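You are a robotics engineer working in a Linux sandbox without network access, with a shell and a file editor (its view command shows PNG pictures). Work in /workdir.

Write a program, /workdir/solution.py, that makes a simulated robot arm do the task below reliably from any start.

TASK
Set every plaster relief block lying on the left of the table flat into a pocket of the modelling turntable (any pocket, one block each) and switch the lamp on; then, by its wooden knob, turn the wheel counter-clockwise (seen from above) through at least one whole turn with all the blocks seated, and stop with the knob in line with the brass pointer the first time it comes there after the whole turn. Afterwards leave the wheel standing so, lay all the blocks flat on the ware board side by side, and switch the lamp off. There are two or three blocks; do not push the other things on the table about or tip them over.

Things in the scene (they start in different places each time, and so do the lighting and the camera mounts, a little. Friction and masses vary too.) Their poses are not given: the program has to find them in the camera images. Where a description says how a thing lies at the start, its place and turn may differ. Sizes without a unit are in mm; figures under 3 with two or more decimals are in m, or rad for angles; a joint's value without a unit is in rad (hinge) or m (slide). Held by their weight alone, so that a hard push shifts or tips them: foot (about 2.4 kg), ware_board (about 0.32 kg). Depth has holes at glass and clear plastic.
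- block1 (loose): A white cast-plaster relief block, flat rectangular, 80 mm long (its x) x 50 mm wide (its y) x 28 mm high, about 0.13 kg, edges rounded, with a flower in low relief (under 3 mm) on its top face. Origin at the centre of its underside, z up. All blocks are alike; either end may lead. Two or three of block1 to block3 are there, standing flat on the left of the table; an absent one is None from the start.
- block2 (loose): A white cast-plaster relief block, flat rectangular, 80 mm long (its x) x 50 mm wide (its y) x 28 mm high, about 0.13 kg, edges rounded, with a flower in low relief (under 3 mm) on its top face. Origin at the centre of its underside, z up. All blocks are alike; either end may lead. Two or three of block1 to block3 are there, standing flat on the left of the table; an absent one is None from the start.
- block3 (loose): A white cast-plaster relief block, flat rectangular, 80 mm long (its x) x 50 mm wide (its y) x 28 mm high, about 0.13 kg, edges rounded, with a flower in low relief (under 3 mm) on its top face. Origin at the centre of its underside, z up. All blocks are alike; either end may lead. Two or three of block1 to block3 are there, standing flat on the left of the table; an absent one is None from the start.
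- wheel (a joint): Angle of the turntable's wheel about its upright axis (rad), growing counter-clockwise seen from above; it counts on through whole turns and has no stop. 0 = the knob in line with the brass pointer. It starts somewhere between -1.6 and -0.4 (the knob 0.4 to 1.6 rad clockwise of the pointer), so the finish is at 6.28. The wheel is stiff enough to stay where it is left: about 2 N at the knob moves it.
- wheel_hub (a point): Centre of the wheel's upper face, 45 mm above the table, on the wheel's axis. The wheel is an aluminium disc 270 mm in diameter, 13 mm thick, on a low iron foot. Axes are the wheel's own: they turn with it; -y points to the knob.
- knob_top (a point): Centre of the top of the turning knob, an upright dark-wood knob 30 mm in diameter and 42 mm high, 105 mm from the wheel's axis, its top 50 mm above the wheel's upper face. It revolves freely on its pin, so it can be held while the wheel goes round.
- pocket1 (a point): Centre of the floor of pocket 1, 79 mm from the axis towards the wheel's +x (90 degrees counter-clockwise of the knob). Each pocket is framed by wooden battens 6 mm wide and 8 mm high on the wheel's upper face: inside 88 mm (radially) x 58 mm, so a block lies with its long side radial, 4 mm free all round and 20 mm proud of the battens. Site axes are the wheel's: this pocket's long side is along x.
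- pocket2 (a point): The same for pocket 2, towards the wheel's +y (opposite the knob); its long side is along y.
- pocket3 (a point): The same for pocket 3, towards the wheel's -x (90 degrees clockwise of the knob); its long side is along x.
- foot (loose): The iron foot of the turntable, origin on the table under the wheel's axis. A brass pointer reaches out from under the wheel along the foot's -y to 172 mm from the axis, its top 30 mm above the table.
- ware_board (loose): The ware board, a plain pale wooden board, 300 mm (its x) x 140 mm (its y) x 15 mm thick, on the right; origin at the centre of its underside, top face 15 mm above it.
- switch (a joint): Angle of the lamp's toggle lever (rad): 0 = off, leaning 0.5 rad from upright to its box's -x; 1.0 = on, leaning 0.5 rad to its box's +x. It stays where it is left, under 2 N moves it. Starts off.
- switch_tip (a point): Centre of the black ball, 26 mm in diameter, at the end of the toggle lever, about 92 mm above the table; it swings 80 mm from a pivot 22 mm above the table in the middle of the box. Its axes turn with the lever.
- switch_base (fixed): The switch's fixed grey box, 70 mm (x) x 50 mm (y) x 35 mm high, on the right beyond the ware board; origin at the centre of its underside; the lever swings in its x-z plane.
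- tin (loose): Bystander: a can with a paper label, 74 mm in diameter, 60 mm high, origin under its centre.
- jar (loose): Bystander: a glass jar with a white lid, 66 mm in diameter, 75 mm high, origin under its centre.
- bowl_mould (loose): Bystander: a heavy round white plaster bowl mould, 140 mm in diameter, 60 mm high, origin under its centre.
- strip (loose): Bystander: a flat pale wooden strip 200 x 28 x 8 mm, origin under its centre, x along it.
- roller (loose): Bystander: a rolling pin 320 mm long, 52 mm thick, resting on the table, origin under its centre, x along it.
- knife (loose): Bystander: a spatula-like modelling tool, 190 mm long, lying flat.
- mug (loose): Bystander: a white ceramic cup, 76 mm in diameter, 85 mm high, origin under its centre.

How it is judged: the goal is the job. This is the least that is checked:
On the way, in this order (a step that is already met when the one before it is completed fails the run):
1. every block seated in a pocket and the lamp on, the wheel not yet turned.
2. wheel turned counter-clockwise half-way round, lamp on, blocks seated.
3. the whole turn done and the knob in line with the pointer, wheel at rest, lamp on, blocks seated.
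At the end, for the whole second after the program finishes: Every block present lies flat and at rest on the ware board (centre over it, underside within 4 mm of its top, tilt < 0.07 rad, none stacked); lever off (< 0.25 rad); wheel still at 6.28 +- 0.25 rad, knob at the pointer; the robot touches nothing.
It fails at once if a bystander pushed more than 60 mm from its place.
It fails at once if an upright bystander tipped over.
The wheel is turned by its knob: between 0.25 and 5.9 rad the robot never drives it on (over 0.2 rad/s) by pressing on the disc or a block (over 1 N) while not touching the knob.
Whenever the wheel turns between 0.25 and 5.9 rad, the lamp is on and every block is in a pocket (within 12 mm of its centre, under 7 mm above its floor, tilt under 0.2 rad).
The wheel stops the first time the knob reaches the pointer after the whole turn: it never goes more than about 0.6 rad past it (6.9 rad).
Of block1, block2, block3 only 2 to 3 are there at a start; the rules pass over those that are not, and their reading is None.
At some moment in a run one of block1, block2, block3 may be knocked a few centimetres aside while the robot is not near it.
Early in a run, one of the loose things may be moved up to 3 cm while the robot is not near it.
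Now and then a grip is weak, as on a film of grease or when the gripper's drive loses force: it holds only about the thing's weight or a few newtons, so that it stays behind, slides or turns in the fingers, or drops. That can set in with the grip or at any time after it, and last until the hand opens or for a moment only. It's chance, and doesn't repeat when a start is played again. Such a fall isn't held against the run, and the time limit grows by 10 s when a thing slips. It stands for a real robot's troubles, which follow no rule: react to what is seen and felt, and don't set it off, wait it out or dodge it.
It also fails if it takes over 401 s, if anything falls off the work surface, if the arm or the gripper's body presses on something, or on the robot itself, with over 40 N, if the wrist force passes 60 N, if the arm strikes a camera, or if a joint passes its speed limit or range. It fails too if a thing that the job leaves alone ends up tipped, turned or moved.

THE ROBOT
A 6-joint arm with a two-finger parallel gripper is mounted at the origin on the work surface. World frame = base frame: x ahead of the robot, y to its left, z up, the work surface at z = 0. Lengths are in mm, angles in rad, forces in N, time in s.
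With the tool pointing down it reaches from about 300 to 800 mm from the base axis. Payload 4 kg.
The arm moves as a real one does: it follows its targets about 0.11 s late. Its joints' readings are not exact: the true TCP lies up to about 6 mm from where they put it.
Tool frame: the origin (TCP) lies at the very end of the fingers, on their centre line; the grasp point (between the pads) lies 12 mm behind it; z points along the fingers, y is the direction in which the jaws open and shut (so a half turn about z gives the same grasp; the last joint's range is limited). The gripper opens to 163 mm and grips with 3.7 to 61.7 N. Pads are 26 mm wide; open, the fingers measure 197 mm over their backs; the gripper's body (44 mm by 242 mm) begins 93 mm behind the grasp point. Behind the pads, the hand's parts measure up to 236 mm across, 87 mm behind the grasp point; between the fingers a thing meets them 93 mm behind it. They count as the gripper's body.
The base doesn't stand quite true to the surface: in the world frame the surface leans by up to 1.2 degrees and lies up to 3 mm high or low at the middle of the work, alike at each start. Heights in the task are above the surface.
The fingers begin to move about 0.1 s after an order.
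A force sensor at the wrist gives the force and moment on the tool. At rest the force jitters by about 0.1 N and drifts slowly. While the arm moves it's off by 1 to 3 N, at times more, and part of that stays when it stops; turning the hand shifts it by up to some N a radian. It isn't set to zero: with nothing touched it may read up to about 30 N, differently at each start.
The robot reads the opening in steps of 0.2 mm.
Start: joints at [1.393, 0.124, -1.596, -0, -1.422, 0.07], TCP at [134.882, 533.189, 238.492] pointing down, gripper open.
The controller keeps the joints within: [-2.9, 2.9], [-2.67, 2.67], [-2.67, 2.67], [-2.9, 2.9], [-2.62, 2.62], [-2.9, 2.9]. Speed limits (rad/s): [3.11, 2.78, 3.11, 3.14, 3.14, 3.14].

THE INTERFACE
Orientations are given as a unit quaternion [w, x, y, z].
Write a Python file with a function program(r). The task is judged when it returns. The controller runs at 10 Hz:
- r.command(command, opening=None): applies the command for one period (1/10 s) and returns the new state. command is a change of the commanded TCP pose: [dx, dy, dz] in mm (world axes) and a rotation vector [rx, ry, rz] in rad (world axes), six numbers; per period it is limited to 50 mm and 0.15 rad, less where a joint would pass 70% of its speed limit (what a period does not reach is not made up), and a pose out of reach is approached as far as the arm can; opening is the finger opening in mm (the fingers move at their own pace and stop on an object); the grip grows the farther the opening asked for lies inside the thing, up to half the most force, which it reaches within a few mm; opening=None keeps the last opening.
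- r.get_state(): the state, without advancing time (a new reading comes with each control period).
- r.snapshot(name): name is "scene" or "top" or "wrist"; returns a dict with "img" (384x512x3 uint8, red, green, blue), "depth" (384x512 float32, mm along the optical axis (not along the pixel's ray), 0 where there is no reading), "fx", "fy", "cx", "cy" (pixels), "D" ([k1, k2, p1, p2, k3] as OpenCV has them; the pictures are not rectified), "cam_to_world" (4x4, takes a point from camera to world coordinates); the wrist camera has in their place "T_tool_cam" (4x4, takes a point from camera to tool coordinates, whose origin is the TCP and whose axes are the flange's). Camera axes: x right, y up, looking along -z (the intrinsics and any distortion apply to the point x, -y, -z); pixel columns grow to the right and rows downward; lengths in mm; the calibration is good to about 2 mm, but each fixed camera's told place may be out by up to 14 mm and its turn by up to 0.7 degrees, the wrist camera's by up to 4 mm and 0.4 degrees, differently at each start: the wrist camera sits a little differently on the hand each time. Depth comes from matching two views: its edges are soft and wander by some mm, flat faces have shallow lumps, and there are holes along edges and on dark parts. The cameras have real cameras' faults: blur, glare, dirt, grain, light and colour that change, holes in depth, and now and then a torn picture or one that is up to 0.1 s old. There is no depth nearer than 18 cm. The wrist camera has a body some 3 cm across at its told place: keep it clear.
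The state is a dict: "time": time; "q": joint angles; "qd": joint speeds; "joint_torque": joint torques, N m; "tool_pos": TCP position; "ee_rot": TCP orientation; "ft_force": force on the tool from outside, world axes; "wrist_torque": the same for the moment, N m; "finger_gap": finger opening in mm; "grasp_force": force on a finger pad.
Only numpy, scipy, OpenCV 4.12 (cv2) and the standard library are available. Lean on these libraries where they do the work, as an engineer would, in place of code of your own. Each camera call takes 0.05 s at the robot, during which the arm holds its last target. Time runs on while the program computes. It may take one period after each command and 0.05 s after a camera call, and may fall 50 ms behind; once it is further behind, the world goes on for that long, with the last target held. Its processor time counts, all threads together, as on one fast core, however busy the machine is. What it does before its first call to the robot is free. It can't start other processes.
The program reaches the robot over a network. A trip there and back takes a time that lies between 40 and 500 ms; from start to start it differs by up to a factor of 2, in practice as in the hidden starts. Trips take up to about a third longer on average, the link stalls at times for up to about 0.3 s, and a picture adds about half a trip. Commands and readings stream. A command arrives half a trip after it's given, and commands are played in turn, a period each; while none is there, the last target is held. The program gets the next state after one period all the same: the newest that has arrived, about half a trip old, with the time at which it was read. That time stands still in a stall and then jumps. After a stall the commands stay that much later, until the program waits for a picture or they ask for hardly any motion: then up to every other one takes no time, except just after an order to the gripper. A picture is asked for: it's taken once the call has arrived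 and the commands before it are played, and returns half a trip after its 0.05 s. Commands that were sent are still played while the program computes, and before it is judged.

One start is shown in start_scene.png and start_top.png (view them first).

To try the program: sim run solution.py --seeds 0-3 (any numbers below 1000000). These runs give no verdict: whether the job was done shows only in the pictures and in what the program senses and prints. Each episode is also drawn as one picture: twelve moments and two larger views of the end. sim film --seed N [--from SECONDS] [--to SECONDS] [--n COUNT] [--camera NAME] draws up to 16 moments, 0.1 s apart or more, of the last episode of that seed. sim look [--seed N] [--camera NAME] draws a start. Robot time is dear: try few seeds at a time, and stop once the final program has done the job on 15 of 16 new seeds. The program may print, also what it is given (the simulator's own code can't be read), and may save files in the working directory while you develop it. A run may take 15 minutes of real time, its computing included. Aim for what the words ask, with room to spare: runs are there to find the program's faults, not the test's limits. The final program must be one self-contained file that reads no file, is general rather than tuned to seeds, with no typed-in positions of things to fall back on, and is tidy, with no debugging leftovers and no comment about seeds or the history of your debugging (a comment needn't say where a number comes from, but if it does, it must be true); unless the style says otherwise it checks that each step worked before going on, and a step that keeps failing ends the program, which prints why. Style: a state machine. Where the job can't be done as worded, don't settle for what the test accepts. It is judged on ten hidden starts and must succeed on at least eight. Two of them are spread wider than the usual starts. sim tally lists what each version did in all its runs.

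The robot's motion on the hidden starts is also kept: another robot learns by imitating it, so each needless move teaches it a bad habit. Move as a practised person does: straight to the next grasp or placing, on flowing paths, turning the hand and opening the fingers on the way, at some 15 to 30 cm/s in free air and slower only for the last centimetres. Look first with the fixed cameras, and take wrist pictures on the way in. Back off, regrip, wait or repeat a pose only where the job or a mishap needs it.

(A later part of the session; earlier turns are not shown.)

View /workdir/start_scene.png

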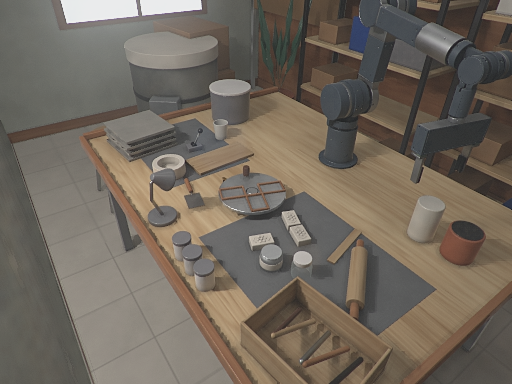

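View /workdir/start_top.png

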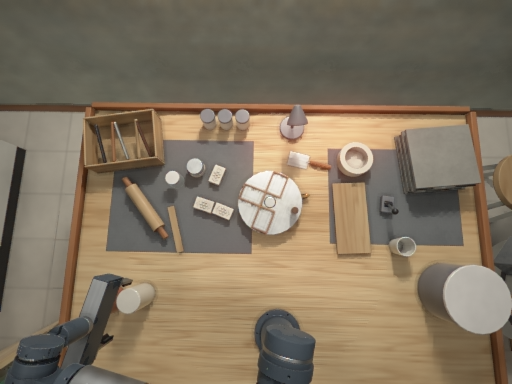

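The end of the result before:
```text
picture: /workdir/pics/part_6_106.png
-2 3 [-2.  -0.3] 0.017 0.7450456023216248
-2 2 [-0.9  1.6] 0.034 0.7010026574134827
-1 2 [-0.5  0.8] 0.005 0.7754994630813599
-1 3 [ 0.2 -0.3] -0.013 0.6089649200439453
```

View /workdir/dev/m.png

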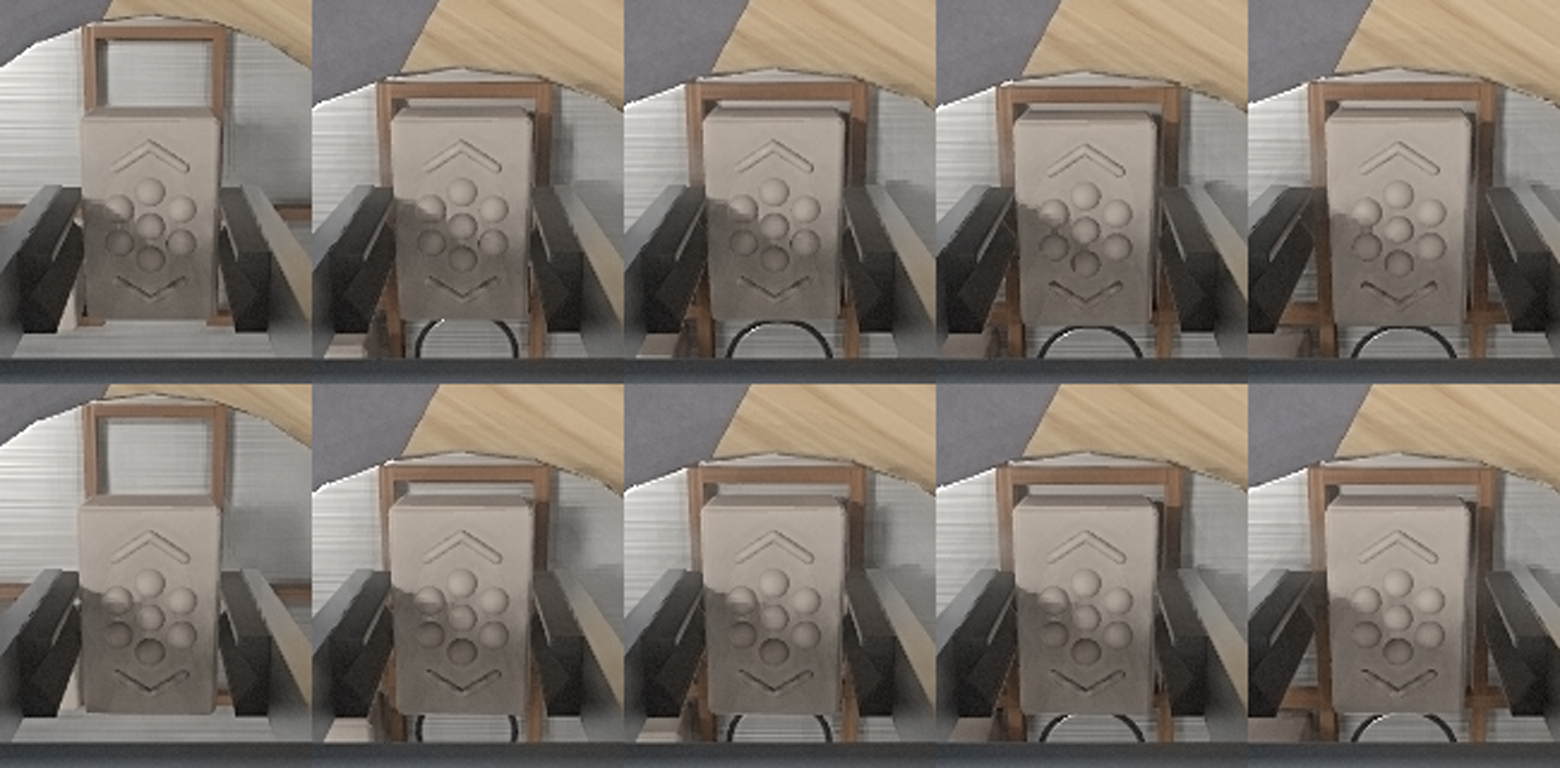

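```bash
cd /workdir && sim run solution.py --seeds 112-115
```

```text
seed 112: ran (72.18 s, 0.44 s of it while the program computed)
  peaks (forces smoothed over 0.04 s; joint_speed as a share of its limit): {'wrist_N': 20.03, 'joint_speed': 0.37}
  printed:
       0.0 s  found 2 blocks, the wheel, the board and the switch
       9.0 s  a block lies in pocket 3
      16.8 s  a block lies in pocket 1
      23.1 s  the lamp is on
      35.8 s  the knob stands at the pointer
      44.2 s  a block lies on the board
      54.0 s  a block lies on the board
      59.4 s  the lamp is off
      61.1 s  the top camera shows something out of place
      68.5 s  a block lies on the board
      70.5 s  the job is done
seed 113: ran (65.75 s, 0.26 s of it while the program computed)
  peaks (forces smoothed over 0.04 s; joint_speed as a share of its limit): {'wrist_N': 22.12, 'joint_speed': 0.33}
  printed:
       0.0 s  found 2 blocks, the wheel, the board and the switch
       9.1 s  a block lies in pocket 3
      17.6 s  a block lies in pocket 1
      24.6 s  the lamp is on
      38.2 s  the knob stands at the pointer
      47.0 s  a block lies on the board
      57.2 s  a block lies on the board
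      62.5 s  the lamp is off
      64.1 s  the job is done
seed 114: ran (82.53 s, 0.41 s of it while the program computed)
  peaks (forces smoothed over 0.04 s; joint_speed as a share of its limit): {'wrist_N': 21.5, 'joint_speed': 0.34}
  printed:
       0.0 s  found 3 blocks, the wheel, the board and the switch
      10.2 s  a block lies in pocket 2
      18.2 s  a block lies in pocket 3
      26.5 s  a block lies in pocket 1
      34.2 s  the lamp is on
      47.1 s  the knob stands at the pointer
      55.6 s  a block lies on the board
      65.2 s  a block lies on the board
      73.8 s  a block lies on the board
      79.1 s  the lamp is off
      80.8 s  the job is done
seed 115: ran (68.98 s, 0.33 s of it while the program computed)
  peaks (forces smoothed over 0.04 s; joint_speed as a share of its limit): {'wrist_N': 19.89, 'joint_speed': 0.32}
  printed:
       0.0 s  found 2 blocks, the wheel, the board and the switch
      10.1 s  a block lies in pocket 2
      18.5 s  a block lies in pocket 3
      26.3 s  the lamp is on
      40.3 s  the knob stands at the pointer
      49.3 s  a block lies on the board
      60.0 s  a block lies on the board
      65.6 s  the lamp is off
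      67.2 s  the job is done
seed 112 drawn, picture: /workdir/pics/film_56_112.png
seed 113 drawn, picture: /workdir/pics/film_56_113.png
seed 114 drawn, picture: /workdir/pics/film_56_114.png
seed 115 drawn, picture: /workdir/pics/film_56_115.png
4 run
```

```bash
cd /workdir && sim run solution.py --seeds 116-119
```

```text
seed 116: ran (86.93 s, 0.29 s of it while the program computed)
  peaks (forces smoothed over 0.04 s; joint_speed as a share of its limit): {'wrist_N': 21.95, 'joint_speed': 0.46}
  printed:
       0.0 s  found 3 blocks, the wheel, the board and the switch
       9.7 s  a block lies in pocket 3
      18.8 s  a block lies in pocket 2
      28.3 s  a block lies in pocket 1
      35.3 s  the lamp is on
      48.0 s  the knob stands at the pointer
      56.9 s  a block lies on the board
      66.2 s  a block lies on the board
      76.0 s  a block lies on the board
      83.3 s  the lamp is off
      85.1 s  the job is done
seed 117: ran (76.51 s, 0.2 s of it while the program computed)
  peaks (forces smoothed over 0.04 s; joint_speed as a share of its limit): {'wrist_N': 21.46, 'joint_speed': 0.42}
  printed:
       0.0 s  found 2 blocks, the wheel, the board and the switch
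      10.0 s  a block lies in pocket 3
      19.2 s  a block lies in pocket 1
      25.8 s  the lamp is on
      38.3 s  the knob stands at the pointer
      46.6 s  a block lies on the board
      56.2 s  a block lies on the board
      63.3 s  the lamp is off
      65.2 s  the top camera shows something out of place
      72.6 s  a block lies on the board
      74.7 s  the job is done
seed 118: ran (62.37 s, 0.29 s of it while the program computed)
  peaks (forces smoothed over 0.04 s; joint_speed as a share of its limit): {'wrist_N': 22.76, 'joint_speed': 0.39}
  printed:
       0.0 s  found 2 blocks, the wheel, the board and the switch
       9.3 s  a block lies in pocket 3
      17.2 s  a block lies in pocket 1
      23.6 s  the lamp is on
      36.3 s  the knob stands at the pointer
      44.5 s  a block lies on the board
      53.6 s  a block lies on the board
      59.0 s  the lamp is off
      60.7 s  the job is done
seed 119: ran (84.15 s, 0.44 s of it while the program computed)
  peaks (forces smoothed over 0.04 s; joint_speed as a share of its limit): {'wrist_N': 23.36, 'joint_speed': 0.38}
  printed:
       0.0 s  found 3 blocks, the wheel, the board and the switch
      10.1 s  a block lies in pocket 3
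      18.7 s  a block lies in pocket 1
      29.0 s  a block lies in pocket 2
      35.7 s  the lamp is on
      48.0 s  the knob stands at the pointer
      56.4 s  a block lies on the board
      66.0 s  a block lies on the board
      75.1 s  a block lies on the board
      80.6 s  the lamp is off
      82.4 s  the job is done
seed 116 drawn, picture: /workdir/pics/film_60_116.png
seed 117 drawn, picture: /workdir/pics/film_60_117.png
seed 118 drawn, picture: /workdir/pics/film_60_118.png
seed 119 drawn, picture: /workdir/pics/film_60_119.png
4 run
```

```bash
cd /workdir && sim run solution.py --seeds 120-123; sim film --seed 112 --from 55 --to 62 --n 4 --camera top; sim film --seed 117 --from 57 --to 65 --n 4 --camera top; sim tally | tail -3
```

```text
seed 120: ran (86.64 s, 0.31 s of it while the program computed)
  peaks (forces smoothed over 0.04 s; joint_speed as a share of its limit): {'wrist_N': 19.17, 'joint_speed': 0.47}
  printed:
       0.0 s  found 3 blocks, the wheel, the board and the switch
       9.8 s  a block lies in pocket 3
      18.2 s  a block lies in pocket 2
      28.7 s  a block lies in pocket 1
      35.9 s  the lamp is on
      48.8 s  the knob stands at the pointer
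      57.8 s  a block lies on the board
      67.6 s  a block lies on the board
      77.2 s  a block lies on the board
      83.0 s  the lamp is off
      84.7 s  the job is done
seed 121: ran (109.27 s, 0.37 s of it while the program computed)
  peaks (forces smoothed over 0.04 s; joint_speed as a share of its limit): {'wrist_N': 20.51, 'joint_speed': 0.43}
  printed:
       0.0 s  found 3 blocks, the wheel, the board and the switch
      10.6 s  a block lies in pocket 2
      20.7 s  a block lies in pocket 3
      30.5 s  a block lies in pocket 1
      37.2 s  the lamp is on
      49.3 s  the knob stands at the pointer
      57.7 s  a block lies on the board
      66.8 s  a block lies on the board
      74.9 s  a block has left its place
      74.9 s  the place for a block is not free
      89.0 s  a block lies on the board
      98.6 s  a block lies on the board
     105.8 s  the lamp is off
     107.5 s  the job is done
seed 122: ran (87.49 s, 0.61 s of it while the program computed)
  peaks (forces smoothed over 0.04 s; joint_speed as a share of its limit): {'wrist_N': 20.18, 'joint_speed': 0.34}
  printed:
       0.0 s  found 2 blocks, the wheel, the board and the switch
       9.4 s  a block lies in pocket 2
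      18.8 s  a block lies in pocket 3
      25.3 s  the lamp is on
      37.6 s  the knob stands at the pointer
      45.9 s  a block lies on the board
      53.4 s  a block has left its place
      53.4 s  the place for a block is not free
      61.1 s  a block is not where it was
      69.4 s  a block lies on the board
      78.6 s  a block lies on the board
      84.1 s  the lamp is off
      85.8 s  the job is done
seed 123: stopped at 14.39 s: the force at the wrist passed 60 N (14.39 s, 0.23 s of it while the program computed)
  peaks (forces smoothed over 0.04 s; joint_speed as a share of its limit): {'wrist_N': 62.34, 'joint_speed': 0.45}
  printed:
       0.0 s  found 3 blocks, the wheel, the board and the switch
       9.5 s  a block lies in pocket 3
seed 120 drawn, picture: /workdir/pics/film_64_120.png
seed 121 drawn, picture: /workdir/pics/film_64_121.png
seed 122 drawn, picture: /workdir/pics/film_64_122.png
seed 123 drawn, picture: /workdir/pics/film_64_123.png
4 run
picture: /workdir/pics/part_7_112.png
picture: /workdir/pics/part_8_117.png
version 16, solution.py: 4 runs, on seeds 104-107; peak wrist force 33 N, highest fall 0 mm, largest shift of a thing to be left alone 0 mm
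version 17, solution.py as it stands: 16 runs, on seeds 108-123; peak wrist force 62 N, highest fall 0 mm, largest shift of a thing to be left alone 0 mm
version 18, dev/exp.py: 2 runs, on seeds 106,109; peak wrist force 2 N, highest fall 0 mm, largest shift of a thing to be left alone 0 mm
```

```bash
cd /workdir && sim film --seed 123 --from 11 --to 14.4 --n 12 --camera wrist; sim film --seed 123 --from 11 --to 14.4 --n 12 --camera scene
```

View /workdir/pics/film_64_123.png

View /workdir/pics/part_9_123.png

```text
picture: /workdir/pics/part_9_123.png
picture: /workdir/pics/part_10_123.png
```

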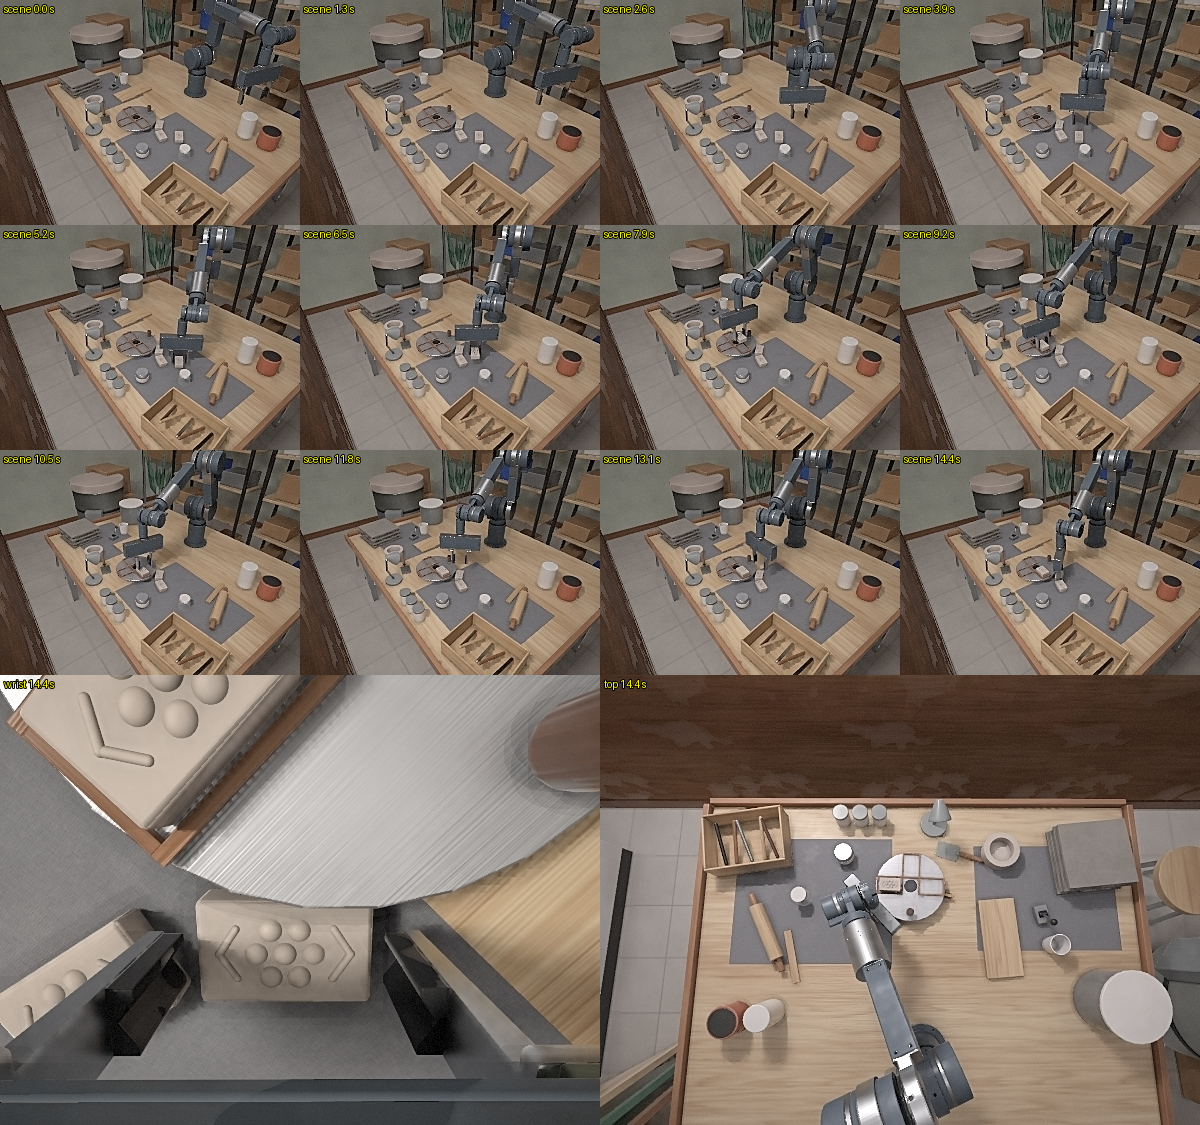

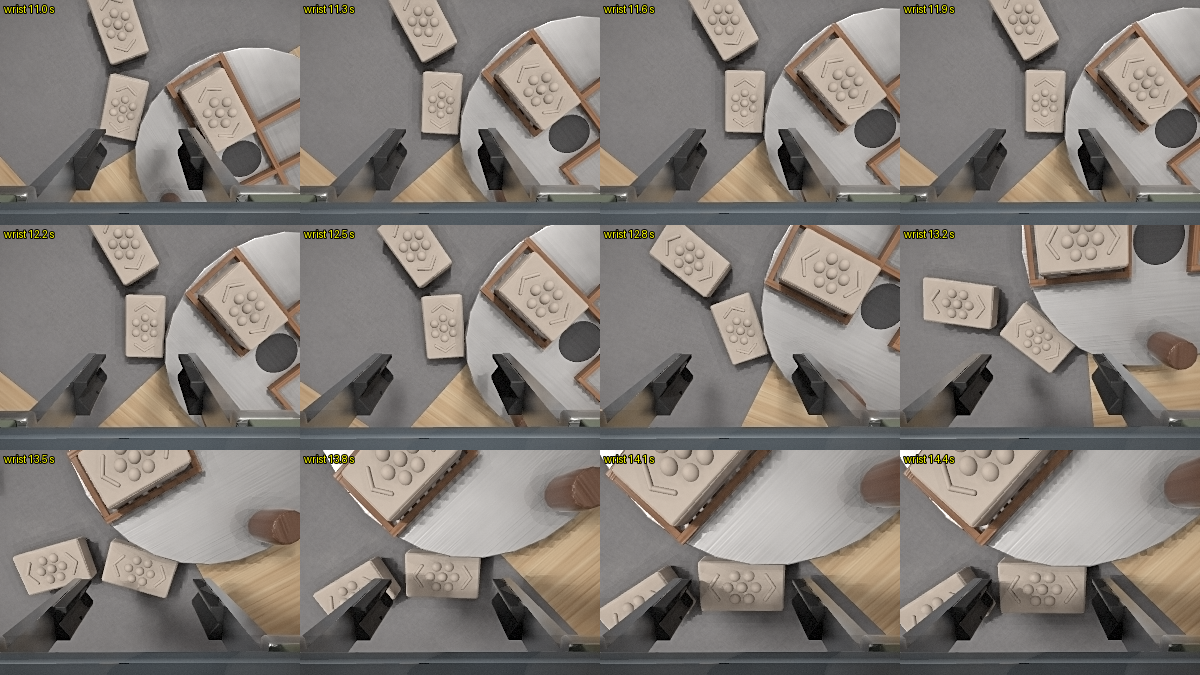

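```bash
cd /workdir && cp solution.py dev/solution_v17.py && PYTHONPATH=dev:$PYTHONPATH python3 - <<'E'
from ed import Ed
with Ed() as rep:
    rep('''    located: bool = True    # seen where it lies now
''','''    located: bool = True    # seen where it lies now
    passed_over: int = 0    # times it was left for later because the fingers had no room
''')
    rep('''key=lambda b: (not b.astray, distance(b.centre, self.arm.pose)))''','''key=lambda b: (b.passed_over, not b.astray, distance(b.centre, self.arm.pose)))''')
    rep('''        grasp = self.best_grasp(view, block)
''','''        grasp = self.best_grasp(view, block)
        if grasp is None:
            block.passed_over += 1
            return self.failed("the fingers have no room at a block")
''')
    rep('''        self.grasp = grasp
        if self.tumbled:
''','''        self.grasp, block.passed_over = grasp, 0
        self.draw_clear_of_rim(view)
        if self.tumbled:
''')
    rep('''        """Across the middle if the hand has room there, otherwise the next best."""''',
        '''        """Across the middle if the hand has room there, otherwise the next best; None if it is hemmed in."""''')
    rep('''        for turn, shift, spare, cost in ((0, 0, 16, 0), (0, 0, 10, 1), (0, 10, 10, 2), (0, -10, 10, 2),
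                                         (np.pi / 2, 0, 12, 3), (0, 20, 8, 4), (0, -20, 8, 4)):
''','''        for turn, shift, spare, cost in GRASPS:
''')
    rep('''            lack = max(4 - finger_room(neighbours, pose, width + spare), 0) + max(8 - body_room(surroundings, pose), 0)
            options.append((cost + 3 * lack, Grasp(block, width, turn, shift, width + spare, pose)))
            if options[-1][0] == 0:
                break
        return min(options, key=lambda option: option[0])[1]
''','''            fingers, body = finger_room(neighbours, pose, width + spare), body_room(surroundings, pose)
            lack = max(4 - fingers, 0) + max(8 - body, 0)
            if min(fingers, body) > 0:
                options.append((cost + 3 * lack, Grasp(block, width, turn, shift, width + spare, pose)))
            if lack == 0:
                break
        return min(options, key=lambda option: option[0])[1] if options else None

    def draw_clear_of_rim(self, view):
        """Slides the held block out if it lies on the table too near the wheel's rim to be lifted."""
        block, points = self.grasp.block, view.cloud(2)
        disc = points[(np.abs(self.table.height(points) - WHEEL_HEIGHT) < 4)
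                      & (distance(points, self.wheel.centre) < WHEEL_RADIUS + 25)]
        gaps = np.sort(outside(local(disc, block.centre, block.yaw), np.divide(block.size[:2], 2)))
        if self.table.height(block.centre) < BLOCK_HEIGHT + 6 and len(gaps) > 5 and gaps[5] < 6:
            shift = (10 - gaps[5]) * self.table.axes @ unit(bearing(block.centre[:2] - self.wheel.centre))
            block.centre, self.grasp.pose = block.centre + shift, self.grasp.pose + np.r_[shift, 0, 0, 0]
            self.arm.follow(timed(np.array([self.arm.pose, self.grasp.pose]), 2 * CONTACT_SPEED))
''')
    rep('''BLOCK_OPENING, KNOB_OPENING, BALL_OPENING = 66.0, 50.0, 44.0
''','''BLOCK_OPENING, KNOB_OPENING, BALL_OPENING = 66.0, 50.0, 44.0
GRASPS = (                  # turn from across the block, shift along the pads, spare opening, cost
    (0, 0, 16, 0), (0, 0, 10, 1), (0, 10, 10, 2), (0, -10, 10, 2), (np.pi / 2, 0, 12, 3), (0, 20, 8, 4),
    (0, -20, 8, 4), (np.pi / 2, 12, 8, 5), (np.pi / 2, -12, 8, 5), (0, 28, 6, 6), (0, -28, 6, 6))
''')
E
cat > dev/q.py <<'E'
from lib import *
n_=0
for f in sorted(glob.glob('data/r*.pkl'))[-20:]:
    log,pics=load(f)
    for p,n in zip(pics,pics[1:]):
        if p['tag']!='pick':continue
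        g=n['ctx']['grasp']
        if g is None: continue
        v,t=view(p)
        j=S.Job.__new__(S.Job);j.__dict__.update(n['ctx']);j.grasp=None;j.table=t;j.scenery=np.zeros((0,3))
        j.arm=S.Arm.__new__(S.Arm);j.arm.state=p['state'];j.arm.pose=j.arm.measured_pose(g.pose[3])
        h=j.best_grasp(v,g.block);n_+=1
        if h is None: print(f,p['state']['time'],'NONE',g.block.size);continue
        j.grasp=h;j.arm.follow=lambda ps:print(f,'draw',ps[-1]-g.pose);j.draw_clear_of_rim(v)
        if h.shift or h.opening!=66:print(f[10:22],n['tag'],(g.turn,g.shift,g.opening),(h.turn,h.shift,h.opening))
print(n_)
E
python3 dev/q.py; sim run dev/wrap.py --seeds 123
```

```text
221301_34167 set_aside (0, 0, 44.0) (0, 0, 44.0)
data/r1799221301_34167.pkl draw [-8.   0.1  0.   0.   0.   0. ]
221301_34167 lay (1.5707963267948966, 0, 92.0) (1.5707963267948966, 0, 92.0)
221301_34167 lay (1.5707963267948966, 0, 92.0) (1.5707963267948966, 0, 92.0)
221301_34167 lay (1.5707963267948966, 0, 92.0) (1.5707963267948966, 0, 92.0)
221960_33711 seat (0, 0, 60.0) (0, 0, 60.0)
data/r1799222232_35370.pkl draw [ 3.   8.5 -0.1  0.   0.   0. ]
98
seed 123: ran (109.24 s, 0.49 s of it while the program computed)
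  peaks (forces smoothed over 0.04 s; joint_speed as a share of its limit): {'wrist_N': 22.93, 'joint_speed': 0.44}
  printed:
       0.0 s  found 3 blocks, the wheel, the board and the switch
       9.5 s  a block lies in pocket 3
      19.3 s  a block lies in pocket 1
      28.4 s  a block lies in pocket 2
      35.7 s  the lamp is on
            centre [600.3  40.1] angle -1.39
      49.0 s  the knob stands at the pointer
            knob err -0.013 [600.1  38.6]
      57.6 s  a block lies on the board
      66.3 s  a block has left its place
      66.3 s  the place for a block is not free
      80.0 s  a block lies on the board
      90.2 s  a block lies on the board
      99.9 s  a block lies on the board
            knob err -0.052 [599.5  38.6]
     105.6 s  the lamp is off
            knob err -0.042 [598.9  38.6]
     107.3 s  the job is done
    data/r1799223518_34320.pkl
seed 123 drawn, picture: /workdir/pics/film_65_123.png
1 run
```

```bash
cd /workdir && cat > dev/q.py <<'E'
from lib import *
log,pics=load('data/r1799222232_35370.pkl');a=[p for p in pics if p['tag']=='pick'][1]
log,pics2=load(-1);b=[p for p in pics2 if p['tag']=='pick'][1]
sheet([pics[1],a,pics2[1],b])
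E
python3 dev/q.py
```

View /workdir/dev/m.png

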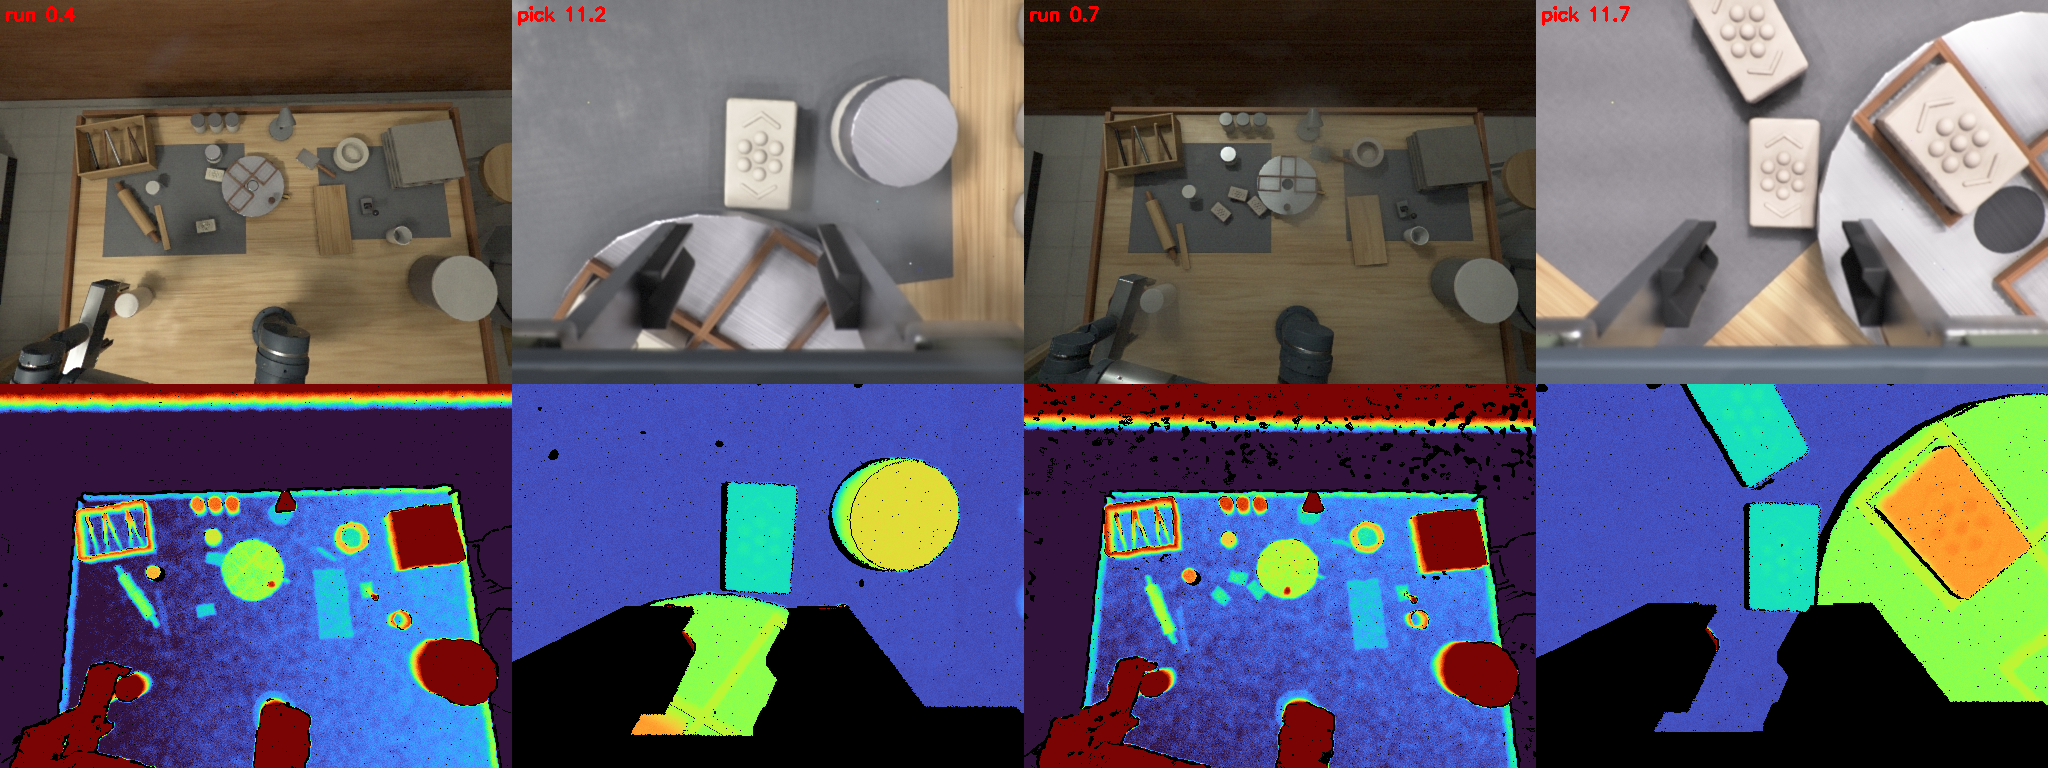

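```bash
cd /workdir && python3 dev/t.py -1 '' 11.7 16.2 | cut -c1-130; python3 dev/s.py -1 | head -8; cat > dev/grab.py <<'E'
import pickle,time
def program(r):
    w=r.snapshot('wrist');t=r.snapshot('top')
    pickle.dump((r.get_state(),w,t),open('data/g%d_%d.pkl'%(time.time(),t['cam_to_world'][0,3]*1000),'wb'))
E
ls data | grep -v ^r | head -20
```

```bash
cd /workdir && mkdir -p data/old && (mv data/g*.pkl data/old/ 2>/dev/null; true) && sim run dev/grab.py --seeds 200-229 | grep -c ran; ls data/g*.pkl | wc -l
```

```text
11.86 pick/descend/follow [493.2 157.   97.7] [493.3 157.   99.1] [0.1 0.  0.1] 65.9 0.0
11.96 pick/descend/follow [493.8 157.1  97.1] [493.2 157.   99. ] [ 0.3 -0.   0. ] 65.9 0.0
12.08 pick/descend/follow [494.7 157.4  96.1] [493.2 157.1  98.8] [ 0.2 -0.2  0. ] 65.9 0.0
12.17 pick/descend/follow [496.  157.8  94.8] [493.1 157.1  98.3] [ 0.1  0.5 -0.2] 72.6 0.0
12.26 pick/descend/follow [497.7 158.3  93. ] [493.  157.   97.4] [ 0.5 -0.3  0.2] 85.0 0.0
12.31 pick/descend/follow [499.6 158.9  91. ] [493.  157.   96.7] [ 1.   0.5 -0.3] 86.9 0.0
12.48 pick/descend/follow [501.7 159.5  88.9] [492.9 157.   93.2] [-0.4 -0.7 -0.1] 87.9 0.0
12.58 pick/descend/follow [503.7 160.1  86.7] [494.2 157.5  91.4] [0.4 0.2 1.3] 87.9 0.0
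12.68 pick/descend/follow [505.8 160.8  84.5] [495.8 158.1  89.9] [1.1 0.3 1.8] 87.9 0.0
12.78 pick/descend/follow [507.8 161.4  81.9] [497.4 158.8  88. ] [-0.7  0.8  0.9] 87.9 0.0
12.88 pick/descend/follow [509.9 162.   78.8] [499.5 159.7  85.8] [-0.6  0.1  2.2] 87.9 0.0
12.98 pick/descend/follow [511.9 162.6  74.9] [501.5 160.5  83.5] [ 1.3 -0.9  1. ] 87.9 0.0
13.07 pick/descend/follow [513.7 163.1  70.3] [503.3 161.2  81.3] [0.8 0.4 1.5] 87.9 0.0
13.16 pick/descend/follow [515.2 163.5  64.8] [504.9 161.9  79.1] [ 0.   0.7 -0.5] 87.9 0.0
13.28 pick/descend/follow [516.2 163.7  58.4] [507.4 162.9  75. ] [-0.5 -0.6 -0.6] 87.9 0.0
13.37 pick/descend/follow [516.7 163.8  49.3] [509.  163.6  71.5] [ 0.2 -1.1 -0.1] 87.9 0.0
13.47 pick/descend/follow [516.7 163.6  38.1] [510.7 164.3  66.1] [-0.3 -0.8 -0.1] 87.9 0.0
13.57 pick/descend/follow [516.7 163.5  28.3] [512.  164.7  60.3] [-1.  -1.7  1.1] 87.9 0.0
13.64 pick/descend/follow [516.7 163.4  21.6] [513.  165.   56.3] [ 0.1 -0.7  0.4] 87.9 0.0
13.74 pick/descend/follow [516.6 163.4  17.1] [515.5 165.9  49.4] [ 0.9  0.8 -0.2] 87.9 0.0
13.85 pick/descend/follow [516.6 163.3  13.6] [516.9 165.9  38.9] [ 0.7 -0.2 -0.2] 87.9 0.0
13.88 pick/descend/follow [516.6 163.3  10.4] [516.7 165.7  35.2] [-0.2  0.1  0.2] 87.9 0.0
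13.88 pick/descend/follow [516.6 163.2   8.5] [516.7 165.7  35.2] [-0.2  0.1  0.2] 87.9 0.0
14.17 pick/descend/follow [516.6 163.2   7.9] [516.  164.5  16.3] [ 0.1 -0.3  0.8] 87.9 0.0
14.28 pick/grip/hold [516.6 163.2   7.9] [516.4 164.1  14.1] [ 0.1 -0.9 -0.2] 87.9 0.0
14.38 pick/grip/hold [516.6 163.2   7.9] [517.  163.9  13.1] [-0.1 -0.1  0.7] 87.9 0.0
14.47 pick/grip/hold [516.6 163.2   7.9] [517.1 163.7  10.8] [-0.1 -0.2 -0.2] 87.9 0.0
14.56 pick/grip/hold [516.6 163.2   7.9] [516.6 163.4   8.9] [ 0.1 -1.  -0.4] 87.9 0.0
14.68 ick/draw_clear_of_rim/follow [515.2 165.3   7.9] [516.4 163.2   8. ] [ 0.3 -0.3  0.1] 84.7 0.0
14.78 ick/draw_clear_of_rim/follow [513.4 167.9   7.9] [516.4 163.2   8. ] [ 0.1 -0.3  0.2] 79.8 30.8
14.88 ick/draw_clear_of_rim/follow [512.2 169.6   7.9] [516.4 163.2   8. ] [-0.1 -0.2  0.2] 79.8 30.8
14.97 ick/draw_clear_of_rim/follow [511.9 170.    7.9] [516.4 163.2   8. ] [ 0.  -0.3  0.2] 79.8 30.8
15.04 travel_to_look/travel/follow [511.9 170.   11. ] [516.4 163.2   8. ] [ 0.3 -0.5  2. ] 79.8 30.8
15.18 travel_to_look/travel/follow [511.9 170.   16.3] [516.2 163.6   7.9] [ 2.8 -4.6  8.5] 79.8 30.8
15.28 travel_to_look/travel/follow [511.9 170.   24.9] [514.7 165.7   7.9] [ 2.4 -3.1  7.7] 79.8 30.8
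15.35 travel_to_look/travel/follow [511.9 170.   37.9] [514.  166.6   7.9] [ 2.  -3.3  7.2] 79.8 30.8
15.47 travel_to_look/travel/follow [512.  169.9  55. ] [513.4 167.3   8.2] [ 0.2 -0.3 -1.9] 79.8 30.8
15.53 travel_to_look/travel/follow [512.3 168.8  73.4] [512.8 167.5   9.2] [-0.2 -0.7 -2.4] 79.8 30.8
15.61 travel_to_look/travel/follow [513.4 165.6  89.3] [511.4 167.6  12.9] [ 0.2 -1.8 -2.2] 79.8 30.8
15.74 travel_to_look/travel/follow [516.  157.5 100.7] [509.5 167.5  23.6] [ 0.2  0.9 -2.6] 79.8 30.8
15.84 travel_to_look/travel/follow [520.  145.2 110.3] [509.9 168.4  37.6] [ 1.8 -0.2 -3.1] 79.8 30.8
15.97 travel_to_look/travel/follow [525.3 128.8 119.2] [511.7 169.3  62.2] [-0.  -0.5 -0.4] 79.8 30.8
16.05 travel_to_look/travel/follow [531.6 109.3 124.4] [512.2 169.4  76. ] [-1.   0.1 -0.2] 79.8 30.8
16.17 travel_to_look/travel/follow [538.3  88.7 126.5] [514.1 165.7  94.2] [ 0.3 -0.3 -0.1] 79.8 30.8
--- -1 mount [0.  1.9 0.6]
8.2 seat/set_down/lower_block [-0.4 -0.9 -1.2] [ 0.4  1.4 -0.5] gap 49.9 grip 14.3
15.0 seat/travel_to_look/travel/follow [-1.7 -4.6 -3.1] [2.8 0.9 8.5] gap 79.8 grip 30.8
17.9 seat/set_down/lower_block [-0.5 -1.5 -3.3] [3.  0.3 0.1] gap 80.0 grip 20.9
27.1 seat/set_down/lower_block [-0.5 -2.2 -3.6] [ 0.8  0.4 -1.2] gap 49.9 grip 14.4
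34.3 switch/follow [-7.3 -4.8  0.1] [0.5 0.3 6.9] gap 25.4 grip 4.5
41.4 crank/lk2/lead_knob [-6.8 -5.7 -0.2] [ 7.6 15.6 21.7] gap 29.4 grip 10.1
48.8 crank [-3.5 -4.2 18.7] [-2.6 -3.9 19. ] gap 29.4 grip 9.9
ex.pkl
g17992176728.pkl
g17992176738.pkl
g1799217908614.pkl
g1799217908833.pkl
g1799217908879.pkl
g1799217909713.pkl
g1799217915814.pkl
g1799217915901.pkl
```

```text
30
30
```

```bash
cd /workdir && cat > dev/q.py <<'E'
from lib import *
class R:
    def __init__(s,d): s.d=d
    def get_state(s): return s.d[0]
    def snapshot(s,n): return s.d[1] if n=='wrist' else s.d[2]
ims=[]
for k,f in enumerate(sorted(glob.glob('data/g*_*.pkl'))):
    d=pickle.load(open(f,'rb'));j=S.Job(R(d));j.report=lambda m:None
    try: st=j.survey()
    except Exception as e: st=e
    im=d[2]['img'][...,::-1].copy();im=np.clip(im*(110/im[120:260,100:400].mean()),0,255).astype(np.uint8)
    if st is not S.State.CHOOSE: print(k,st,j.failures)
    else:
        v,t=j.look_from_top();out=[]
        def px(xy,h):
            P=t.raised(h).lift(xy);c=(P-d[2]['cam_to_world'][:3,3])@(d[2]['cam_to_world'][:3,:3]*[1,-1,-1])
            return tuple(np.int32(cv2.projectPoints(c[None],np.zeros(3),np.zeros(3),S.intrinsics(d[2]),d[2]['D'])[0].ravel()))
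        sp=S.work_area(7);sp=sp[(sp[:,1]>j.wheel.centre[1]-60)&(S.distance(sp,j.wheel.centre)>135)]
        sc=[m.agreement*m.seen for m in S.find_rectangles(v,t.raised(28),(80,50),sp,7,11,12,count=4)]
        for b in j.blocks:
            rim=S.outside(S.local(j.wheel.centre,b.centre,b.yaw),(40,25))-135
            tall=j.scenery[j.scenery[:,2]>20];g=np.sort(S.outside(S.local(tall,b.centre,b.yaw),(40,25)))[2]
            out.append('rim %.0f sc %.0f'%(rim,g));cv2.circle(im,px(b.centre,28),2,(0,0,255),-1)
        cv2.circle(im,px(j.box.centre,24),2,(0,255,0),-1);cv2.circle(im,px(j.board.centre,15),2,(255,0,0),-1);cv2.circle(im,px(j.wheel.knob_centre(),95),2,(0,255,255),-1)
        print(k,' | '.join(out),np.array(sc)*100)
    im=im[110:280,110:430].copy();cv2.putText(im,str(k),(2,14),0,.5,(0,0,255),2);ims.append(im)
cv2.imwrite('dev/m.png',np.vstack([np.hstack(ims[i:i+5]) for i in range(0,30,5)]))
E
python3 dev/q.py
```

View /workdir/dev/m.png

```text
0 rim 195 sc 74 | rim 216 sc 92 [72.6 69.6 37.8 32.9]
1 rim 274 sc 121 | rim 49 sc 77 [75.4 69.9 40.1]
2 rim 40 sc 53 | rim 116 sc 99 | rim 202 sc 92 [74.5 70.6 69.8 36.5]
3 rim 126 sc 51 | rim 96 sc 130 [71.2 69.1 34.5 37.3]
4 rim 20 sc 232 | rim 110 sc 130 | rim 25 sc 76 [74.2 72.7 71.8 39.5]
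5 rim 127 sc 200 | rim 82 sc 136 [72.1 69.8 39.4 33.5]
6 rim 88 sc 42 | rim 190 sc 162 [72.6 74.1 37.2 24.7]
7 rim 20 sc 59 | rim 26 sc 131 [67.6 66.8 39.2 33.1]
8 rim 106 sc 136 | rim 62 sc 104 | rim 1 sc 75 [74.8 70.5 61.5 37.2]
9 rim 260 sc 111 | rim 275 sc 53 | rim 114 sc 136 [75.7 75.6 72.5 34.3]
10 rim 63 sc 254 | rim 226 sc 163 [71.2 71.9 38.2]
11 rim 184 sc 220 | rim 255 sc 75 | rim 182 sc 97 [70.8 69.1 72.3 36.2]
12 rim 116 sc 94 | rim 97 sc 172 [70.5 71.5 35.1]
13 rim 227 sc 134 | rim 75 sc 158 [75.3 73.1 37.8]
14 rim 178 sc 148 | rim 77 sc 149 [73.3 71.8 35.9 33.7]
15 rim 245 sc 44 | rim 155 sc 137 [69.7 70.1 37.4 30.3]
16 rim 101 sc 62 | rim 215 sc 117 | rim 78 sc 60 [70.8 73.2 70.9 37.3]
17 rim 81 sc 44 | rim 249 sc 116 [73.9 74.  29.1 33. ]
18 rim 124 sc 56 | rim 21 sc 166 [73.7 74.9 33.  30.9]
19 rim 228 sc 131 | rim 361 sc 126 [74.9 72.9 39.5 33.8]
20 rim 135 sc 131 | rim 164 sc 131 | rim 153 sc 46 [71.4 69.3 69.7 36.7]
21 rim 61 sc 225 | rim 46 sc 112 [73.1 70.2 36.7 27.4]
22 rim 126 sc 192 | rim 106 sc 67 [71.9 69.7 34.1]
23 rim 175 sc 129 | rim 133 sc 94 [71.8 63.9 30.7 31.4]
24 rim 150 sc 68 | rim 34 sc 97 | rim 137 sc 45 [74.5 73.5 70.4 34.5]
25 rim 239 sc 171 | rim 110 sc 213 [74.4 72.6 38.1 33.1]
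26 rim 211 sc 92 | rim 234 sc 56 | rim 22 sc 59 [73.7 73.3 71.  38.8]
27 rim 108 sc 124 | rim 28 sc 38 [75.3 71.4 34.2 34. ]
28 rim 282 sc 75 | rim 175 sc 55 [74.7 67.6 34.3 28.1]
29 rim 141 sc 118 | rim 70 sc 98 | rim 63 sc 42 [74.6 64.  66.2 41.3]
```

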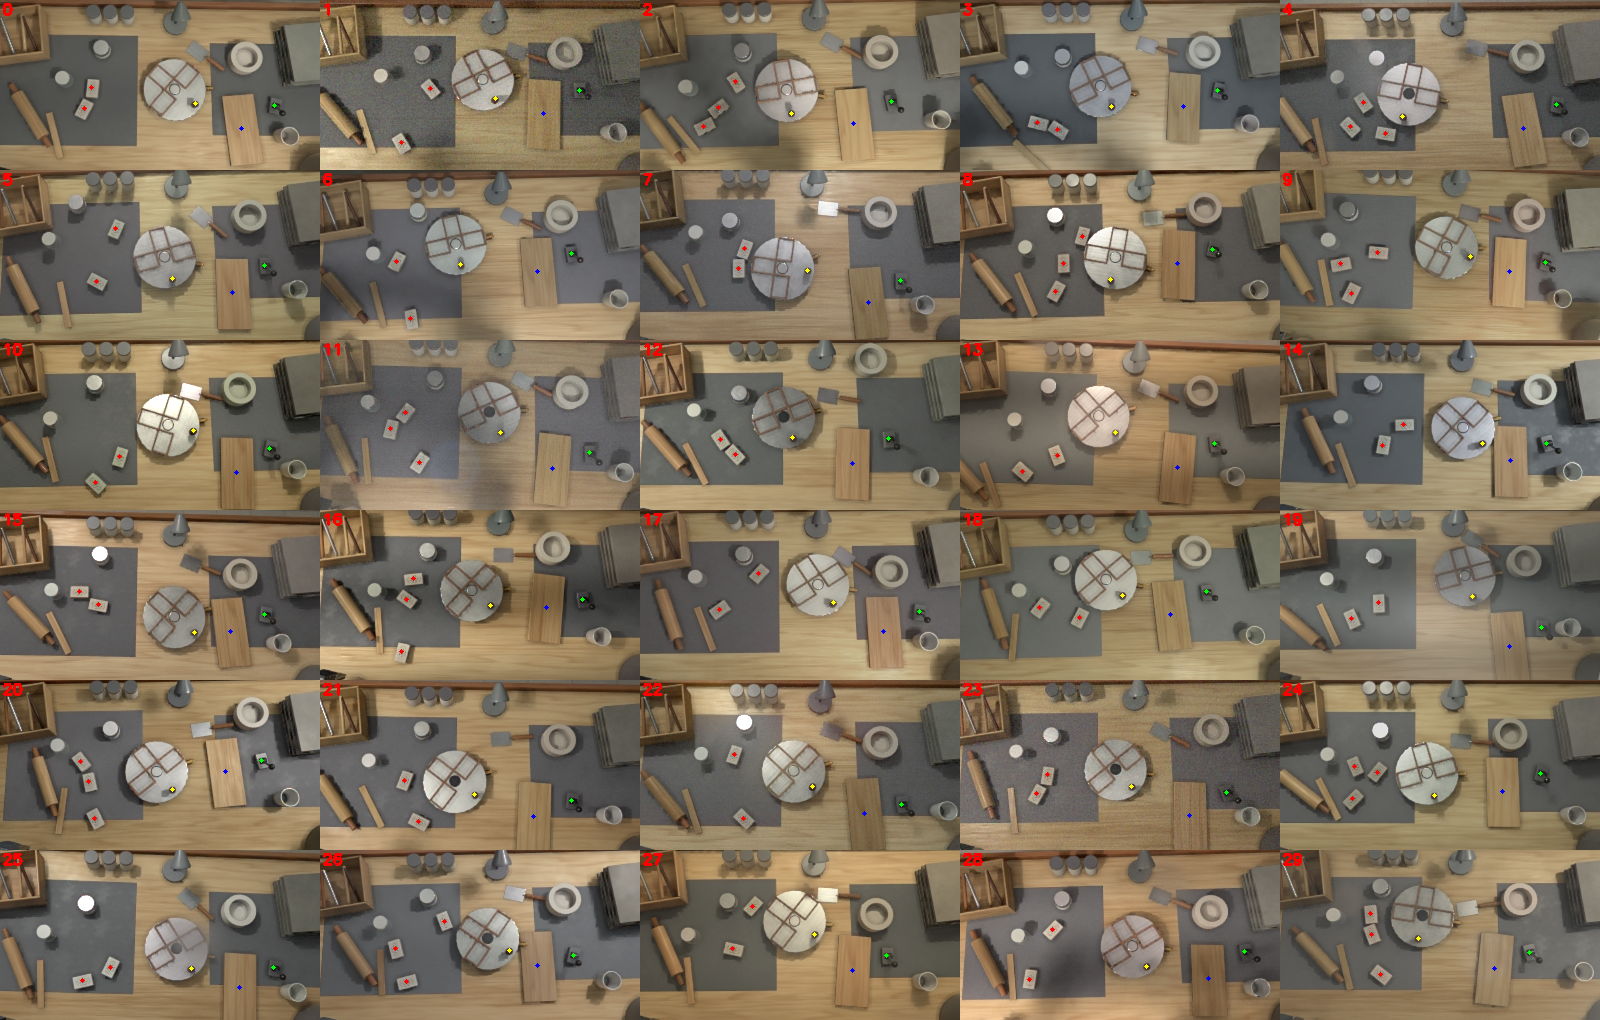

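```bash
cd /workdir && PYTHONPATH=dev:$PYTHONPATH python3 - <<'E'
from ed import Ed
with Ed() as rep:
    rep('''        """Takes a block that is not where it belongs: one gone astray first, otherwise the nearest."""
''','''        """Takes a block that is not where it belongs: one gone astray first, otherwise the nearest.
        One that must be taken by its ends waits until its neighbours are gone."""
''')
    rep('''        block = min(loose, key=lambda b: (b.passed_over, not b.astray, distance(b.centre, self.arm.pose)))
        yaw = self.arm.easiest_yaw(block.centre, block.yaw + np.pi / 2 * self.is_ready_to_roll(block))
''','''        block = min(loose, key=lambda b: (b.passed_over, not b.astray, self.is_beside_rim(b),
                                          distance(b.centre, self.arm.pose)))
        by_ends = self.is_beside_rim(block) or self.is_ready_to_roll(block)
        yaw = self.arm.easiest_yaw(block.centre, block.yaw + np.pi / 2 * by_ends)
''')
    rep('''    def draw_clear_of_rim(self, view):
''','''    def is_beside_rim(self, block):
        """True if the block lies off the wheel, with a long side too near the rim for a finger."""
        across = (BLOCK_WIDTH / 2 + 5 + FINGER_THICKNESS) * unit(block.yaw + np.pi / 2)
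        fingers = block.centre[:2] + np.array([across, -across])
        return distance(fingers, self.wheel.centre).min() < WHEEL_RADIUS < distance(block.centre, self.wheel.centre)

    def draw_clear_of_rim(self, view):
''')
    rep('''            block.centre, self.grasp.pose = block.centre + shift, self.grasp.pose + np.r_[shift, 0, 0, 0]
''','''            block.centre = block.centre + shift
            self.grasp.pose = self.grasp.pose + np.r_[shift + 0.7 * self.table.normal, 0, 0, 0]
''')
E
cat > dev/q2.py <<'E'
from lib import *
class R:
    def __init__(s,d): s.d=d
    def get_state(s): return s.d[0]
    def snapshot(s,n): return s.d[1] if n=='wrist' else s.d[2]
T=[];F=[]
for k,f in enumerate(sorted(glob.glob('data/g*_*.pkl'))):
    d=pickle.load(open(f,'rb'));j=S.Job(R(d));j.report=lambda m:None;j.survey()
    v,t=j.look_from_top()
    sp=S.work_area(7);sp=sp[(sp[:,1]>j.wheel.centre[1]-60)&(S.distance(sp,j.wheel.centre)>135)]
    for m in S.find_rectangles(v,t.raised(28),(80,50),sp,7,11,12,count=4):
        (T if min(S.distance(m.centre,b.centre) for b in j.blocks)<5 else F).append((m.agreement,m.seen,S.lies_flat(v,t,m.centre,m.yaw)))
    for b in j.blocks:
        rim=S.outside(S.local(j.wheel.centre,b.centre,b.yaw),(40,25))-135
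        if rim<30:
          for under in (5,12,20):
            v,t=j.look_from_top();u=S.unit(S.bearing(b.centre[:2]-j.wheel.centre));c=j.wheel.centre+u*(rim+under)
            rays=v.points-v.eye;pl=t.raised(45);hit=v.eye+rays*(-pl.height(v.eye)/(rays@pl.normal))[...,None]
            mask=cv2.GaussianBlur((S.distance(hit,c)<135).astype(np.float32),(0,0),1.2)[...,None]*(t.height(v.points)<45)[...,None]
            v.points=(mask*hit+(1-mask)*v.points).astype(np.float32)
            sp=S.grid(b.centre,42,7);sp=sp[S.distance(sp,c)>135]
            ms=S.find_rectangles(v,t.raised(28),(80,50),sp,7,11,12)
            print(k,'under',under,[('%.2f %.2f'%(m.agreement,m.seen),m.centre-b.centre[:2],S.lies_flat(v,t,m.centre,m.yaw)) for m in ms])
T=np.array(T);F=np.array(F);np.set_printoptions(precision=2)
print(T.min(0),T.mean(0),F.max(0),F.mean(0));print(F[np.argsort(-F[:,0])][:12])
E
python3 dev/q2.py
```

```text
4 under 5 [('0.86 0.72', array([-0.4,  0. ]), np.True_)]
4 under 12 [('0.87 0.68', array([-0.9,  0.9]), np.True_)]
4 under 20 [('0.87 0.62', array([-1.3,  1.3]), np.True_)]
4 under 5 [('0.82 0.71', array([1.3, 0.9]), np.True_)]
4 under 12 [('0.82 0.68', array([1.8, 1.8]), np.True_)]
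4 under 20 [('0.83 0.61', array([1.8, 2.2]), np.True_)]
7 under 5 [('0.71 0.69', array([0.4, 0.9]), np.True_)]
7 under 12 [('0.76 0.61', array([1.3, 2.2]), np.True_)]
7 under 20 [('0.80 0.51', array([1.8, 2.2]), np.True_)]
7 under 5 [('0.79 0.63', array([ 0.4, -0.9]), np.True_)]
7 under 12 [('0.81 0.58', array([0.4, 1.8]), np.True_)]
7 under 20 [('0.84 0.48', array([-0.4,  0.9]), np.False_)]
8 under 5 [('0.84 0.70', array([0.9, 0. ]), np.True_)]
8 under 12 [('0.79 0.68', array([1.8, 1.3]), np.True_)]
8 under 20 [('0.84 0.60', array([2.2, 1.8]), np.True_)]
18 under 5 [('0.85 0.71', array([ 0.9, -0.4]), np.True_)]
18 under 12 [('0.89 0.64', array([-1.3,  0.4]), np.True_)]
18 under 20 [('0.90 0.58', array([-1.8,  0.4]), np.True_)]
26 under 5 [('0.85 0.71', array([0., 0.]), np.True_)]
26 under 12 [('0.87 0.67', array([0.4, 0.4]), np.True_)]
26 under 20 [('0.87 0.62', array([0.9, 0.4]), np.True_)]
27 under 5 [('0.87 0.65', array([ 0. , -0.4]), np.True_)]
27 under 12 [('0.90 0.60', array([-0.4, -0.9]), np.True_)]
27 under 20 [('0.92 0.52', array([-0.4,  0. ]), np.False_)]
[0.86 0.7  1.  ] [0.96 0.74 1.  ] [0.82 0.65 0.  ] [0.63 0.56 0.  ]
[[0.82 0.38 0.  ]
 [0.82 0.38 0.  ]
 [0.79 0.52 0.  ]
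 [0.77 0.51 0.  ]
 [0.77 0.37 0.  ]
 [0.75 0.48 0.  ]
 [0.73 0.45 0.  ]
 [0.72 0.52 0.  ]
 [0.72 0.47 0.  ]
 [0.71 0.51 0.  ]
 [0.68 0.43 0.  ]
 [0.66 0.46 0.  ]]
```

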